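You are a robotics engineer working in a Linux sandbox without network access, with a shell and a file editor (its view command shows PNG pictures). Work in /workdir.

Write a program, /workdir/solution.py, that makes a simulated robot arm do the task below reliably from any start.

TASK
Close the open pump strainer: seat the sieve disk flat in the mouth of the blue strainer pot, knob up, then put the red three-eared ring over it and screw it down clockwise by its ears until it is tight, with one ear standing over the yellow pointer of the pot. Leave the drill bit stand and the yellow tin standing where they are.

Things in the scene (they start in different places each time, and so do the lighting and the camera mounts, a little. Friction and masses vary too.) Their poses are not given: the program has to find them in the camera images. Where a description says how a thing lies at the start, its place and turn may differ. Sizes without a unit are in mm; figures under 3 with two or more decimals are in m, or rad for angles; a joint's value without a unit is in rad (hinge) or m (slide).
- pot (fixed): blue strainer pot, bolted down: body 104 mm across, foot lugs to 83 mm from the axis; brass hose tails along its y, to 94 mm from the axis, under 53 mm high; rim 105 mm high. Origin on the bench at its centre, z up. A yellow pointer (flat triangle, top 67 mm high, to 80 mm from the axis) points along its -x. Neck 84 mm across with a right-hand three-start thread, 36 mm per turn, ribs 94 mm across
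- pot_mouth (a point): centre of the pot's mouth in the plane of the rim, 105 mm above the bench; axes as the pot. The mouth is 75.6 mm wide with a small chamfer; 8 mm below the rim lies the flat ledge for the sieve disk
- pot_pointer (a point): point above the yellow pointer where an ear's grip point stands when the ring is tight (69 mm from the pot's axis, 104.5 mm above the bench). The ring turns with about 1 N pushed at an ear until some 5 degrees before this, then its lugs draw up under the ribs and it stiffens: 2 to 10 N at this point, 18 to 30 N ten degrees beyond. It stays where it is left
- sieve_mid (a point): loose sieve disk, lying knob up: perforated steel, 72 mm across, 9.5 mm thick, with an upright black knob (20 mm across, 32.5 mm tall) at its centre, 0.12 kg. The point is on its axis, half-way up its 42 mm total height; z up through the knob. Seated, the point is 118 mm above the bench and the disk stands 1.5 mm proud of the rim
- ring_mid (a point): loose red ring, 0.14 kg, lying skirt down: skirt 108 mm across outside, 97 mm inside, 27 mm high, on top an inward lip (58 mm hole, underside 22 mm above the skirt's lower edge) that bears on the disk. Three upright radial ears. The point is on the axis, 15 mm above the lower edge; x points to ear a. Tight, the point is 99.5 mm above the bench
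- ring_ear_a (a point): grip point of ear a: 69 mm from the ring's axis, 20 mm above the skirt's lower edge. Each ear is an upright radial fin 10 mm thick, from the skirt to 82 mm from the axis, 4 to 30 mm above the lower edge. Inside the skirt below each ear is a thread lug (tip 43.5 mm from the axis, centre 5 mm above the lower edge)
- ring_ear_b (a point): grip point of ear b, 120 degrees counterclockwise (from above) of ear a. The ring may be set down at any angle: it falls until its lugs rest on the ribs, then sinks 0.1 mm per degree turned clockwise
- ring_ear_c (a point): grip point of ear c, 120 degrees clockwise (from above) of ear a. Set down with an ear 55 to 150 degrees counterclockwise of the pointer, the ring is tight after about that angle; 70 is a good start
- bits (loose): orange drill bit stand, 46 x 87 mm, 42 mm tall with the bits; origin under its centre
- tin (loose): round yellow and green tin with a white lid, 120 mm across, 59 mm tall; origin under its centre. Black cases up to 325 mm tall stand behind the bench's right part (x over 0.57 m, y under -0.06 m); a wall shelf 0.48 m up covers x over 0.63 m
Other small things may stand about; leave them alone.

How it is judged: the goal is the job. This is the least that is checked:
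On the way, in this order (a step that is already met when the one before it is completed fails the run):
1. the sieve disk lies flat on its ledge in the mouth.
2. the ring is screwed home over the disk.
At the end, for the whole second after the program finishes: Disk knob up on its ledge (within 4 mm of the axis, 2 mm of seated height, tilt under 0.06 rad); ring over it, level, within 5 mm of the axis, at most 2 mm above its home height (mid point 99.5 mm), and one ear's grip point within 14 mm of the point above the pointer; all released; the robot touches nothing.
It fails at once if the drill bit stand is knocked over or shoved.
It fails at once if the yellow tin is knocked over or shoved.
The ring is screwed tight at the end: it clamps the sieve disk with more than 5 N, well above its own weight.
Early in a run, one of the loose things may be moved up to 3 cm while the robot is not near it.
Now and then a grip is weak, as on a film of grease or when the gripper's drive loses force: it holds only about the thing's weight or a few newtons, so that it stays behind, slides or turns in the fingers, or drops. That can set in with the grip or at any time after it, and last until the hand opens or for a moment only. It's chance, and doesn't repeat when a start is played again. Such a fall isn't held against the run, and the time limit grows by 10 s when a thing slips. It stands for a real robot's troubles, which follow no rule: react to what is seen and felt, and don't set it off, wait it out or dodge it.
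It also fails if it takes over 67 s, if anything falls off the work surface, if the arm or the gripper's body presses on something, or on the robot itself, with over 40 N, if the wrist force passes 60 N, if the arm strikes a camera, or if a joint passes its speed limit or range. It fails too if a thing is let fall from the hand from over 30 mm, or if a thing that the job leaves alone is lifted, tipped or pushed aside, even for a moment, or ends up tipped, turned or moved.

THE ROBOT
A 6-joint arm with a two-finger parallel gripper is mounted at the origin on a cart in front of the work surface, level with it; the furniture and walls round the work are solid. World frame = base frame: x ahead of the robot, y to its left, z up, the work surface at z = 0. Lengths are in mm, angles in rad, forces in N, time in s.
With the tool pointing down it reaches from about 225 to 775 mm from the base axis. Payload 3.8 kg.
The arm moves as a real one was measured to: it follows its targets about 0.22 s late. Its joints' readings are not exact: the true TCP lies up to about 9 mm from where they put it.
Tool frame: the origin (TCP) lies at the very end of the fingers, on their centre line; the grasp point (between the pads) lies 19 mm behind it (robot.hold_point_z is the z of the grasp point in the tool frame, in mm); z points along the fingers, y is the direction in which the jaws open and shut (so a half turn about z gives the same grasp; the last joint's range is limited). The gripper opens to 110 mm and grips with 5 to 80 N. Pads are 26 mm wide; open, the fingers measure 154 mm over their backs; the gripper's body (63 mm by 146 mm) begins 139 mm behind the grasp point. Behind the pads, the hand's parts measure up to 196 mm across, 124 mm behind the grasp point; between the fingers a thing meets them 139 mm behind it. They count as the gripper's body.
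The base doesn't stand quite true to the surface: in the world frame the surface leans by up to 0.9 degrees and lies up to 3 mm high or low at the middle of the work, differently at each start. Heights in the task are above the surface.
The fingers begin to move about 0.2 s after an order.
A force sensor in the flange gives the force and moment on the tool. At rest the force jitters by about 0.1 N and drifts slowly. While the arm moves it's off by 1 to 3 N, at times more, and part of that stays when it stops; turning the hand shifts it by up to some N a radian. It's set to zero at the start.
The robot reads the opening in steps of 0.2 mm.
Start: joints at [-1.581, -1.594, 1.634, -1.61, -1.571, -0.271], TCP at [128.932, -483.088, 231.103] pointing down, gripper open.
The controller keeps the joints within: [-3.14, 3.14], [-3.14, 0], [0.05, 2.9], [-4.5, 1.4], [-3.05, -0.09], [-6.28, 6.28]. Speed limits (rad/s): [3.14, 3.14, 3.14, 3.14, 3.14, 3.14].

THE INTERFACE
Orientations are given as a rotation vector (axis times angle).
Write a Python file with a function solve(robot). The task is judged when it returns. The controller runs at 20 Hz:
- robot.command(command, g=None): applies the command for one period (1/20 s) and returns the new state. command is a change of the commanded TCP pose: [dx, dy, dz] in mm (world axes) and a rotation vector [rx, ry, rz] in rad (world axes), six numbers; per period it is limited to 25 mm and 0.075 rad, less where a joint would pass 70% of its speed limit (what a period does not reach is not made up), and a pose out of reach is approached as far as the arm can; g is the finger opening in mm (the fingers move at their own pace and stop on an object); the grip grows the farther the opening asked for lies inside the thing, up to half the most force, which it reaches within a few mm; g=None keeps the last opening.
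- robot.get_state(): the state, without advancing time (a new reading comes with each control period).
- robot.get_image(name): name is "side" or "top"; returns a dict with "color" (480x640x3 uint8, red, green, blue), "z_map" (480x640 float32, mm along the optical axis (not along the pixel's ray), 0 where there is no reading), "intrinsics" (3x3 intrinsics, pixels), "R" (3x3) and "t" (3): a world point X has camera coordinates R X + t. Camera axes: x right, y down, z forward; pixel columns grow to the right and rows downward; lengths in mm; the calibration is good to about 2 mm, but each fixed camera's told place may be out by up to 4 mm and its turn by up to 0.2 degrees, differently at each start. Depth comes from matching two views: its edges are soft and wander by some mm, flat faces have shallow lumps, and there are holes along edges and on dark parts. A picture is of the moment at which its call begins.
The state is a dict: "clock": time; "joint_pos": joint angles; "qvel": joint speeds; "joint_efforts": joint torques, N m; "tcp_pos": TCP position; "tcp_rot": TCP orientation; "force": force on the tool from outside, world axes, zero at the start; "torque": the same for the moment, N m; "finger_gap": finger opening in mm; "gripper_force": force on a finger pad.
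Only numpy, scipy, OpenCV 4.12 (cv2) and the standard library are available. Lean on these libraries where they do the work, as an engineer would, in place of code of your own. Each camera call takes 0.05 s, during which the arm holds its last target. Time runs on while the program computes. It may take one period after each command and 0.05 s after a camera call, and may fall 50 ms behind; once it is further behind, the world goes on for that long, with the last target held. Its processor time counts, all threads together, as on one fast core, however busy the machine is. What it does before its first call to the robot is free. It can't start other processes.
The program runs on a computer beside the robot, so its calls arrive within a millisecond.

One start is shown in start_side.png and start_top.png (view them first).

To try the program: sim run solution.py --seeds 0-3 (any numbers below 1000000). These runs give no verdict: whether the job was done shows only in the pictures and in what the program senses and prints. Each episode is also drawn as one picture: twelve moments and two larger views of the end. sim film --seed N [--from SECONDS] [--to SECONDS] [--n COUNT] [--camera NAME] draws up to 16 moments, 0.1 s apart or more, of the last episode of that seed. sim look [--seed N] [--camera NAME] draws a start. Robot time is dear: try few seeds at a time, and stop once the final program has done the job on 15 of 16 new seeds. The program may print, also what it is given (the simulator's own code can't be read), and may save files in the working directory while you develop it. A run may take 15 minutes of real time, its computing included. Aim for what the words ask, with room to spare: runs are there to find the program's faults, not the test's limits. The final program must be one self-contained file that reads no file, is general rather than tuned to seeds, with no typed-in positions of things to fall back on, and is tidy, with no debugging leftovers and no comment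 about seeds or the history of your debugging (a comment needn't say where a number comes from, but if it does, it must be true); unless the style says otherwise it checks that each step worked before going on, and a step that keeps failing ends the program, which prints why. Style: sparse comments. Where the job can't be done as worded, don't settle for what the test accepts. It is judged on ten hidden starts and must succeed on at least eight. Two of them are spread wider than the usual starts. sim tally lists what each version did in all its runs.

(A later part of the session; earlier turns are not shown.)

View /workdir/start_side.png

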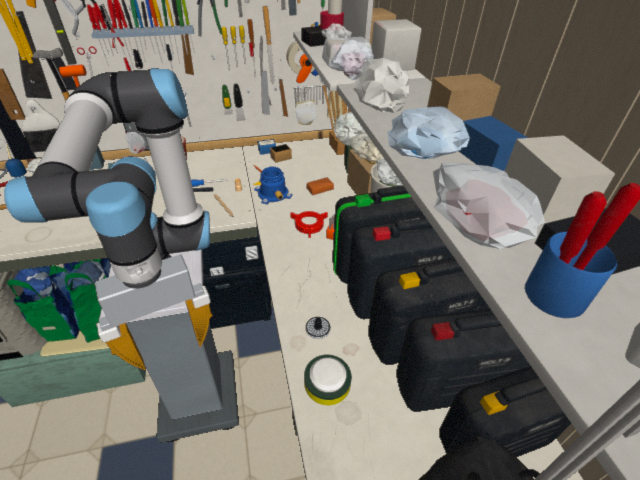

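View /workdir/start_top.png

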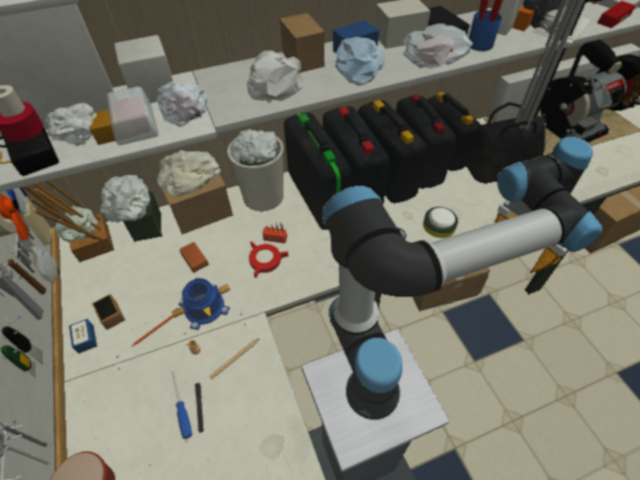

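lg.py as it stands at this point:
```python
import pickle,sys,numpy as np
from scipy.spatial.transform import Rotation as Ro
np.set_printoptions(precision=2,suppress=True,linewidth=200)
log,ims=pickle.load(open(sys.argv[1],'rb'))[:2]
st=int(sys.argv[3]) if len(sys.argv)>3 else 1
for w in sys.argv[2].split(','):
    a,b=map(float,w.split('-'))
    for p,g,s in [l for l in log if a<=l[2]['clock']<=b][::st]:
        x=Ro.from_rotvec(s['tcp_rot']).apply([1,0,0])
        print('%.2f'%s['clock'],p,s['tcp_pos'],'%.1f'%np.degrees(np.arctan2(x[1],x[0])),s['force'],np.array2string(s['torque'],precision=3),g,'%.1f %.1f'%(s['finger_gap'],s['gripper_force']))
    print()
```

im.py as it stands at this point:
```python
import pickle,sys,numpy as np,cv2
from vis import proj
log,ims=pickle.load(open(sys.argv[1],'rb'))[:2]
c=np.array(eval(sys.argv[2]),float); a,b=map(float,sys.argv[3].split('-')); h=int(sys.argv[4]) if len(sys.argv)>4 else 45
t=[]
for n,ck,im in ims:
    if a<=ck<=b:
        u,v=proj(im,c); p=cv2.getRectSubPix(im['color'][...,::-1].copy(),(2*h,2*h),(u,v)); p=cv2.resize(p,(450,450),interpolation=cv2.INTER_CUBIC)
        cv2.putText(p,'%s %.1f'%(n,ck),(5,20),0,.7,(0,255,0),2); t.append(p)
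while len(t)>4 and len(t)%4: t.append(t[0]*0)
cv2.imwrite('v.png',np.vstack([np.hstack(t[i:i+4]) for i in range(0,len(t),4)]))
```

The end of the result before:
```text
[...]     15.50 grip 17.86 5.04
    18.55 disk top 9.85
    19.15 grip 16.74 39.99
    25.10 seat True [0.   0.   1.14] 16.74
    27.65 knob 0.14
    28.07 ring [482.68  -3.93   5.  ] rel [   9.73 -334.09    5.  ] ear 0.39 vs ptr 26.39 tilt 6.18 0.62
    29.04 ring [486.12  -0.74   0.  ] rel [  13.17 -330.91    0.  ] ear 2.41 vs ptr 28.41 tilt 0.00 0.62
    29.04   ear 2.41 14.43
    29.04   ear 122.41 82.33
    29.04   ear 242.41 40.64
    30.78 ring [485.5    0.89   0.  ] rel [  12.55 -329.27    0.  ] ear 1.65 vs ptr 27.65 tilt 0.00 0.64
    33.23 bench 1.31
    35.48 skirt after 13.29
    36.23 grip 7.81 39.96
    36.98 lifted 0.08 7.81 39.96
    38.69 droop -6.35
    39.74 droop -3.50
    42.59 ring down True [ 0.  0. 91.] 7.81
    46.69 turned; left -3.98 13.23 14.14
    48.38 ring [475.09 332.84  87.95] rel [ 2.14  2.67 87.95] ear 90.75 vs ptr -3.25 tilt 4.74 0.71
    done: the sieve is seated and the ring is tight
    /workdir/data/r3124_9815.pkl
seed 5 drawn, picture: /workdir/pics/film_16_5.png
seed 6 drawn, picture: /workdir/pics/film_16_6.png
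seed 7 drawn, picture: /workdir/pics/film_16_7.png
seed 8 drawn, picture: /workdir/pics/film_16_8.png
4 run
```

```bash
cd /workdir; cat > pk.py <<'E'
import pickle,sys,numpy as np
np.set_printoptions(precision=1,suppress=True)
for f in sys.argv[1:]:
    log,ims=pickle.load(open(f,'rb')); F=np.array([l[2]['force'] for l in log]); n=np.linalg.norm(F,axis=1)
    print(f,[(round(log[i][2]['clock'],2),F[i]) for i in range(1,len(n)-1) if n[i]>15 and n[i]>=n[i-1] and n[i]>n[i+1]])
E
python3 pk.py data/r3099_9582.pkl data/r2931_9909.pkl data/r2743_9448.pkl data/r3124_9815.pkl
python3 lg.py data/r3099_9582.pkl 37.1-40 2; python3 lg.py data/r3099_9582.pkl 61.7-62.8 2;python3 lg.py data/r2931_9909.pkl 43.3-44.3 ; python3 lg.py data/r2743_9448.pkl 38.1-39.7;  python3 lg.py data/r3124_9815.pkl 41.5-42.6 2
python3 im.py data/r3099_9582.pkl 470,120,130 39-43 60; cp v.png v1.png; python3 im.py data/r3099_9582.pkl 515,-310,20 11-15 40; cp v.png v2.png;python3 im.py data/r3124_9815.pkl 485,0,20 27-31 40; python3 -c "
import cv2,numpy as np
a=[cv2.imread(f) for f in ('v1.png','v2.png','v.png')]
cv2.imwrite('v.png',np.vstack([cv2.copyMakeBorder(i,0,0,0,1800-i.shape[1],0)[:450] for i in a]))"
```

View /workdir/v.png

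```text
data/r3099_9582.pkl [(66.9, array([ -1.6, -15.5,   2.8]))]
data/r2931_9909.pkl [(18.83, array([-7.1,  0.4, 20.2])), (34.99, array([-17. ,  -0.8,  37.5]))]
data/r2743_9448.pkl [(7.8, array([-18.1,   0.9,   7. ])), (17.82, array([-8.9,  2. , 19.7])), (30.29, array([-14.3,  -5.2,  35. ]))]
data/r3124_9815.pkl [(18.5, array([-0.8, 11.1, 23.7])), (33.18, array([-13.6,   1.7,  41.7])), (46.74, array([-14.5,  -1.2,   4.5]))]
37.10 [471.21  19.17   0.63] [471.08  19.14   0.6 ] -165.4 [-2.24 -2.84  0.19] [-0.219  0.334 -0.128] 0.0 13.9 0.3
37.20 [471.21  19.17   0.63] [471.13  19.17   0.6 ] -165.4 [-1.85 -2.94  0.73] [-0.137  0.278 -0.106] 0.0 7.6 40.1
37.30 [471.21  19.17   0.63] [471.15  19.16   0.62] -165.4 [-2.06 -3.04  0.37] [-0.143  0.35  -0.104] 0.0 7.6 39.9
37.40 [471.21  19.17  10.63] [471.08  19.22   0.97] -165.4 [-1.17 -2.63 -1.2 ] [ 0.005  0.059 -0.121] None 7.6 40.0
37.50 [471.21  19.17  15.63] [470.88  19.24   4.68] -165.4 [-0.7  -2.88 -1.96] [-0.186  0.227 -0.104] None 7.6 40.1
37.60 [471.21  19.17  15.63] [471.15  19.18  10.12] -165.4 [-1.1  -2.42 -1.44] [-0.164  0.2   -0.102] None 7.6 40.1
37.70 [471.21  19.17  15.63] [471.17  19.18  13.2 ] -165.4 [-0.9  -2.26 -1.84] [-0.153  0.201 -0.09 ] None 7.6 40.1
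37.80 [471.21  19.17  15.63] [471.11  19.2   14.55] -165.4 [-0.83 -2.5  -1.84] [-0.152  0.208 -0.099] None 7.6 40.1
37.90 [471.21  19.17  15.63] [471.07  19.2   15.11] -165.4 [-0.76 -2.38 -2.03] [-0.162  0.208 -0.094] None 7.6 40.1
38.00 [471.21  19.17  15.63] [471.08  19.19  15.35] -165.4 [-0.86 -2.37 -2.02] [-0.16   0.201 -0.095] None 7.6 40.1
38.10 [471.21  19.17  20.13] [471.04  19.2   15.43] -165.4 [-0.7  -2.27 -2.  ] [-0.146  0.192 -0.09 ] None 7.6 40.1
38.20 [471.21  19.17  42.63] [470.8   19.26  17.32] -165.4 [-1.48 -2.27 -3.69] [-0.168  0.233 -0.111] None 7.6 40.1
38.30 [471.21  19.17  83.13] [470.73  19.26  27.76] -165.4 [-0.18 -2.88 -4.95] [-0.147  0.263 -0.104] None 7.6 40.1
38.40 [471.21  19.17 125.58] [471.51  19.06  51.52] -165.4 [-0.45 -2.84 -4.94] [-0.152  0.266 -0.12 ] None 7.6 40.1
38.50 [471.21  19.17 151.96] [472.97  18.72  85.44] -165.4 [ 0.03 -2.83 -1.39] [-0.154  0.121 -0.096] None 8.2 23.8
38.60 [471.21  19.17 160.34] [473.51  18.59 118.16] -165.4 [ 0.23 -4.21 -0.44] [-0.208  0.227 -0.118] None 7.6 40.2
38.70 [471.13  19.52 160.34] [472.99  18.75 140.72] -165.4 [-0.33 -3.14  0.18] [-0.153  0.176 -0.095] None 7.6 40.2
38.80 [470.94  20.35 160.34] [472.09  19.1  152.  ] -164.5 [-1.57 -2.8  -0.39] [-0.186  0.234 -0.121] None 7.6 40.2
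38.90 [470.63  21.64 160.34] [471.4   19.67 156.84] -161.8 [-0.91 -2.35 -1.51] [-0.197  0.218 -0.122] None 7.6 40.2
39.00 [470.3   23.05 160.34] [470.93  20.57 158.83] -156.9 [-0.87 -3.17 -1.86] [-0.231  0.202 -0.144] None 7.6 40.2
39.10 [469.96  24.46 160.34] [470.55  21.74 159.65] -150.2 [-0.6  -4.02 -1.73] [-0.226  0.192 -0.135] None 7.6 40.2
39.20 [469.63  25.87 160.34] [470.2   23.05 159.97] -142.6 [-0.98 -3.54 -1.08] [-0.267  0.152 -0.143] None 7.6 40.2
39.30 [469.3   27.28 160.34] [469.85  24.42 160.09] -134.6 [-0.46 -3.45 -1.29] [-0.277  0.149 -0.154] None 7.6 40.2
39.40 [469.01  28.47 160.34] [469.52  25.82 160.15] -126.4 [-0.25 -4.34 -1.12] [-0.309  0.113 -0.164] None 7.6 40.2
39.50 [468.85  29.19 160.34] [469.21  27.13 160.16] -118.7 [ 0.04 -3.89 -1.84] [-0.302  0.1   -0.14 ] None 7.6 40.2
39.60 [468.79  29.43 160.34] [468.96  28.17 160.18] -112.6 [ 0.8  -3.17 -1.29] [-0.316  0.1   -0.145] None 7.6 40.2
39.70 [468.79  29.43 160.34] [468.81  28.85 160.2 ] -108.6 [ 0.22 -3.32 -1.21] [-0.318  0.057 -0.151] None 7.6 40.2
39.85 [468.79  29.43 160.34] [468.7   29.27 160.19] -106.0 [ 0.42 -3.73 -1.83] [-0.324  0.045 -0.156] None 7.6 40.2
39.95 [468.79  29.43 161.84] [468.68  29.38 160.2 ] -105.4 [ 0.29 -3.98 -1.43] [-0.338  0.033 -0.151] None 7.6 40.2

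61.70 [425.06 214.33 107.34] [424.92 214.29 110.53] -105.0 [-0.01 -3.76 -1.12] [-0.332  0.054 -0.147] None 7.6 40.1
61.80 [425.06 214.33 105.74] [424.92 214.3  108.91] -105.0 [ 0.09 -3.83 -1.2 ] [-0.338  0.065 -0.144] None 7.6 40.1
61.90 [425.06 214.33 104.14] [424.93 214.29 107.29] -105.0 [ 0.41 -3.69 -1.2 ] [-0.332  0.04  -0.143] None 7.6 40.1
62.00 [425.06 214.33 102.54] [424.91 214.29 105.68] -105.0 [ 0.47 -3.68 -1.2 ] [-0.323  0.054 -0.15 ] None 7.6 40.1
62.10 [425.06 214.33 100.94] [424.94 214.37 104.1 ] -105.0 [ 0.13 -2.98 -1.  ] [ 0.047  0.094 -0.124] None 7.6 40.1
62.20 [425.06 214.33  99.34] [424.94 214.5  102.54] -105.0 [-0.41 -2.2  -1.21] [ 0.258  0.104 -0.095] None 7.6 40.0
62.30 [425.06 214.33  97.74] [424.93 214.51 100.93] -105.0 [ 0.02 -1.84 -0.81] [ 0.237  0.106 -0.107] None 7.6 40.1
62.40 [425.06 214.33  96.14] [424.93 214.5   99.32] -105.0 [ 0.13 -2.07 -0.77] [ 0.214  0.082 -0.11 ] None 7.6 40.1
62.50 [425.06 214.33  95.34] [425.01 214.5   97.77] -105.0 [ 1.19 -2.06 -0.44] [ 0.233 -0.154 -0.154] None 7.6 40.0
62.60 [425.06 214.33  95.34] [425.02 214.49  96.46] -105.0 [ 0.74 -2.1  -0.33] [ 0.263 -0.191 -0.157] None 7.6 40.0
62.70 [425.06 214.33  95.34] [425.02 214.5   95.79] -105.0 [ 0.93 -2.04 -0.75] [ 0.246 -0.174 -0.159] None 7.6 40.1
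62.80 [425.06 214.33  95.34] [425.03 214.5   95.51] -105.0 [ 1.18 -2.22 -0.59] [ 0.24  -0.179 -0.161] 14.0 7.6 40.1

43.34 [470.77 236.83 108.91] [470.67 236.79 112.22] -99.0 [-3.04 -4.53 -1.33] [-0.225  0.171  0.195] None 7.8 40.2
43.39 [470.77 236.83 108.11] [470.67 236.78 111.36] -99.0 [-2.73 -4.38 -1.25] [-0.224  0.166  0.192] None 7.8 40.2
43.44 [470.77 236.83 107.31] [470.68 236.78 110.52] -99.0 [-3.05 -4.5  -1.08] [-0.22   0.186  0.201] None 7.8 40.2
43.49 [470.77 236.83 106.51] [470.67 236.79 109.7 ] -99.0 [-2.95 -4.64 -0.83] [-0.221  0.184  0.18 ] None 7.8 40.2
43.54 [470.77 236.83 105.71] [470.67 236.79 108.89] -99.0 [-3.1  -4.53 -1.01] [-0.228  0.171  0.195] None 7.8 40.2
43.59 [470.77 236.83 104.91] [470.68 236.79 108.07] -99.0 [-3.13 -4.25 -1.29] [-0.215  0.176  0.185] None 7.8 40.2
43.64 [470.77 236.83 104.11] [470.67 236.85 107.28] -99.0 [-3.59 -3.49 -0.54] [0.055 0.224 0.2  ] None 7.8 40.2
43.69 [470.77 236.83 103.31] [470.66 236.89 106.48] -99.0 [-3.47 -3.3  -0.88] [0.065 0.227 0.214] None 7.8 40.2
43.74 [470.77 236.83 102.51] [470.67 236.89 105.69] -99.0 [-3.4  -3.41 -0.6 ] [0.026 0.22  0.198] None 7.8 40.2
43.79 [470.77 236.83 101.71] [470.69 236.87 104.9 ] -99.0 [-2.7  -3.48 -0.31] [0.01  0.006 0.164] None 7.8 40.2
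43.84 [470.77 236.83 100.91] [470.79 236.87 104.15] -99.0 [-2.24 -3.51  0.08] [ 0.    -0.067  0.148] None 7.8 40.2
43.89 [470.77 236.83 100.11] [470.81 236.87 103.37] -99.0 [-2.64 -3.49 -0.49] [-0.022 -0.076  0.143] None 7.8 40.2
43.94 [470.77 236.83  99.31] [470.81 236.86 102.57] -99.0 [-2.62 -4.11 -0.9 ] [-0.049 -0.078  0.137] None 7.8 40.2
43.99 [470.77 236.83  98.51] [470.82 236.85 101.76] -99.0 [-2.21 -3.92 -0.45] [-0.006 -0.117  0.149] None 7.8 40.2
44.04 [470.77 236.83  97.71] [470.84 236.86 100.99] -99.0 [-2.83 -5.01  0.7 ] [-0.096 -0.01   0.165] None 7.8 40.1
44.09 [470.77 236.83  96.91] [470.91 236.93 100.23] -99.0 [-0.67 -2.83 -1.67] [ 0.29  -0.643  0.058] None 7.8 40.2
44.14 [470.77 236.83  96.11] [471.02 236.94  99.45] -99.0 [-0.08 -2.94 -0.73] [ 0.277 -0.812  0.042] None 7.8 40.1
44.19 [470.77 236.83 103.45] [471.09 236.95  98.72] -99.0 [-0.27 -3.38 -0.39] [ 0.286 -0.812  0.03 ] None 7.8 40.1
44.24 [470.77 236.83  99.95] [471.01 236.94  98.53] -99.0 [ 0.3  -2.48 -0.89] [ 0.476 -0.94   0.027] None 7.8 40.1
44.29 [470.77 236.83  99.95] [471.07 236.98  99.2 ] -99.0 [-0.14 -2.3  -2.48] [ 0.34  -0.807  0.037] 14.0 7.8 40.3

38.14 [498.67  74.75 109.21] [498.61  74.91 112.59] -109.0 [-3.14  0.52  0.38] [ 0.458  0.144 -0.021] None 7.6 40.2
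38.19 [498.67  74.75 108.41] [498.64  74.95 111.77] -109.0 [-3.16  1.29  1.23] [ 0.622  0.118 -0.008] None 7.6 40.2
38.24 [498.67  74.75 107.61] [498.68  75.06 110.96] -109.0 [-2.93  2.31  1.08] [1.108 0.059 0.002] None 7.6 40.1
38.29 [498.67  74.75 106.81] [498.67  75.22 110.14] -109.0 [-3.12  3.21  0.96] [1.311 0.088 0.015] None 7.6 40.2
38.34 [498.67  74.75 114.14] [498.63  75.26 109.3 ] -109.0 [-3.15  2.89 -0.12] [1.256 0.106 0.021] None 7.6 40.2
38.39 [498.65  75.85 111.64] [498.49  75.31 109.03] -109.0 [-2.34  3.43 -1.4 ] [ 1.45  -0.137 -0.033] None 7.6 40.2
38.44 [498.65  75.85 111.64] [498.52  75.53 109.74] -109.0 [-2.83  4.06 -1.31] [ 1.513 -0.105  0.004] None 7.6 40.3
38.49 [498.65  75.85 111.64] [498.58  75.69 110.36] -109.0 [-2.31  3.37 -2.33] [ 1.248 -0.108  0.001] None 7.6 40.3
38.54 [498.65  75.85 111.64] [498.56  75.83 110.74] -109.0 [-2.39  2.73 -2.47] [ 1.004 -0.069 -0.018] None 7.6 40.3
38.59 [498.65  75.85 111.64] [498.55  75.91 110.99] -109.0 [-2.62  1.99 -2.46] [ 0.786 -0.004 -0.027] None 7.6 40.4
38.64 [498.65  75.85 110.84] [498.52  75.96 111.15] -109.0 [-2.8   1.31 -2.23] [ 0.625  0.063 -0.009] None 7.6 40.4
38.69 [498.65  75.85 110.04] [498.55  75.98 111.22] -109.0 [-2.87  1.13 -1.87] [ 0.494  0.088 -0.023] None 7.6 40.4
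38.74 [498.65  75.85 109.24] [498.53  75.99 111.06] -109.0 [-2.56  0.51 -1.6 ] [0.373 0.159 0.   ] None 7.6 40.4
38.79 [498.65  75.85 108.44] [498.52  75.97 110.73] -109.0 [-2.94  0.41 -1.04] [0.255 0.239 0.012] None 7.6 40.3
38.84 [498.65  75.85 107.64] [498.54  75.96 110.25] -109.0 [-2.77  0.17 -0.84] [ 0.212  0.122 -0.027] None 7.6 40.3
38.89 [498.65  75.85 106.84] [498.58  75.94 109.69] -109.0 [-3.02  0.37 -0.97] [ 0.17   0.112 -0.031] None 7.6 40.3
38.94 [498.65  75.85 106.04] [498.58  75.93 109.01] -109.0 [-3.14  0.19 -1.52] [ 0.155  0.068 -0.044] None 7.6 40.3
38.99 [498.65  75.85 105.24] [498.59  75.94 108.28] -109.0 [-2.96  0.04 -0.97] [ 0.139  0.041 -0.034] None 7.6 40.3
39.04 [498.65  75.85 104.44] [498.61  75.92 107.56] -109.0 [-2.07 -0.2  -1.14] [ 0.124 -0.002 -0.053] None 7.6 40.3
39.09 [498.65  75.85 103.64] [498.62  75.92 106.8 ] -109.0 [-2.2   0.27 -0.89] [ 0.148 -0.033 -0.042] None 7.6 40.3
39.14 [498.65  75.85 102.84] [498.63  75.9  106.04] -109.0 [-2.44 -0.2  -0.07] [-0.009 -0.025 -0.068] None 7.6 40.3
39.19 [498.65  75.85 102.04] [498.67  75.9  105.24] -109.0 [-2.09 -0.12 -1.08] [-0.014 -0.219 -0.11 ] None 7.6 40.4
39.24 [498.65  75.85 101.24] [498.66  75.88 104.45] -109.0 [-2.43 -0.42 -0.69] [-0.004 -0.158 -0.093] None 7.6 40.3
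39.29 [498.65  75.85 100.44] [498.69  75.85 103.68] -109.0 [-2.41 -0.6  -0.82] [-0.04  -0.149 -0.085] None 7.6 40.3
39.34 [498.65  75.85  99.64] [498.67  75.85 102.88] -109.0 [-2.76 -0.63  0.09] [-0.048  0.002 -0.08 ] None 7.6 40.3
39.39 [498.65  75.85  98.84] [498.7   75.84 102.13] -109.0 [-2.89 -0.85  1.02] [-0.006  0.002 -0.069] None 7.6 40.2
39.44 [498.65  75.85  98.04] [498.75  75.85 101.39] -109.0 [-2.65 -0.98  1.73] [ 0.038 -0.024 -0.062] None 7.6 40.2
39.49 [498.65  75.85  97.24] [498.82  75.84 100.67] -109.0 [-2.6  -0.96  2.26] [ 0.086 -0.057 -0.069] None 7.6 40.2
39.54 [498.65  75.85 104.67] [498.89  75.86  99.94] -109.0 [-2.44 -1.01  3.03] [ 0.111 -0.119 -0.065] None 7.6 40.2
39.59 [498.65  75.85 101.17] [498.79  75.88  99.74] -109.0 [-2.   -0.46  1.7 ] [ 0.258 -0.258 -0.104] None 7.6 40.1
39.64 [498.65  75.85 101.17] [498.83  75.96 100.42] -109.0 [-2.64  0.53  2.49] [ 0.511 -0.088 -0.077] 14.0 7.6 40.2
39.69 [498.65  75.85 101.17] [498.87  76.02 100.86] -109.0 [-2.5   0.34  1.3 ] [ 0.518 -0.208 -0.097] 14.0 7.6 40.2

41.54 [406.13 347.98 103.04] [406.02 347.94 106.25] 169.0 [ 3.8   0.29 -1.35] [0.002 0.14  0.051] None 7.8 40.0
41.64 [406.13 347.98 101.44] [406.01 347.95 104.62] 169.0 [ 3.5   0.19 -0.9 ] [-0.005  0.132  0.055] None 7.8 40.0
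41.74 [406.13 347.98  99.84] [406.02 347.94 103.01] 169.0 [ 3.49  0.33 -0.93] [-0.009  0.135  0.052] None 7.8 40.0
41.84 [406.13 347.98  98.24] [406.02 347.95 101.41] 169.0 [ 4.08  0.03 -0.82] [-0.005  0.132  0.054] None 7.8 40.0
41.94 [406.13 347.98  96.64] [406.01 347.92  99.79] 169.0 [ 3.75 -0.41 -0.94] [-0.11   0.162  0.027] None 7.8 40.0
42.04 [406.13 347.98  95.04] [406.03 347.91  98.2 ] 169.0 [ 4.2   0.12 -0.99] [-0.112  0.171  0.028] None 7.8 40.0
42.14 [406.13 347.98  93.44] [406.01 347.9   96.59] 169.0 [ 3.6  -0.29 -0.64] [-0.121  0.171  0.016] None 7.8 40.0
42.24 [406.13 347.98  91.84] [406.02 347.91  95.  ] 169.0 [ 3.65 -0.3  -0.7 ] [-0.125  0.179  0.03 ] None 7.8 40.0
42.34 [406.13 347.98  91.04] [406.   347.9   93.39] 169.0 [ 3.36 -0.89 -0.66] [-0.135  0.173  0.011] None 7.8 40.0
42.44 [406.13 347.98  91.04] [405.98 347.89  92.06] 169.0 [ 3.86 -0.41 -0.87] [-0.117  0.177  0.026] None 7.8 40.0
42.54 [406.13 347.98  91.04] [406.01 347.91  91.42] 169.0 [ 3.38 -0.49  1.02] [-0.162  0.264 -0.002] None 7.8 40.0
```

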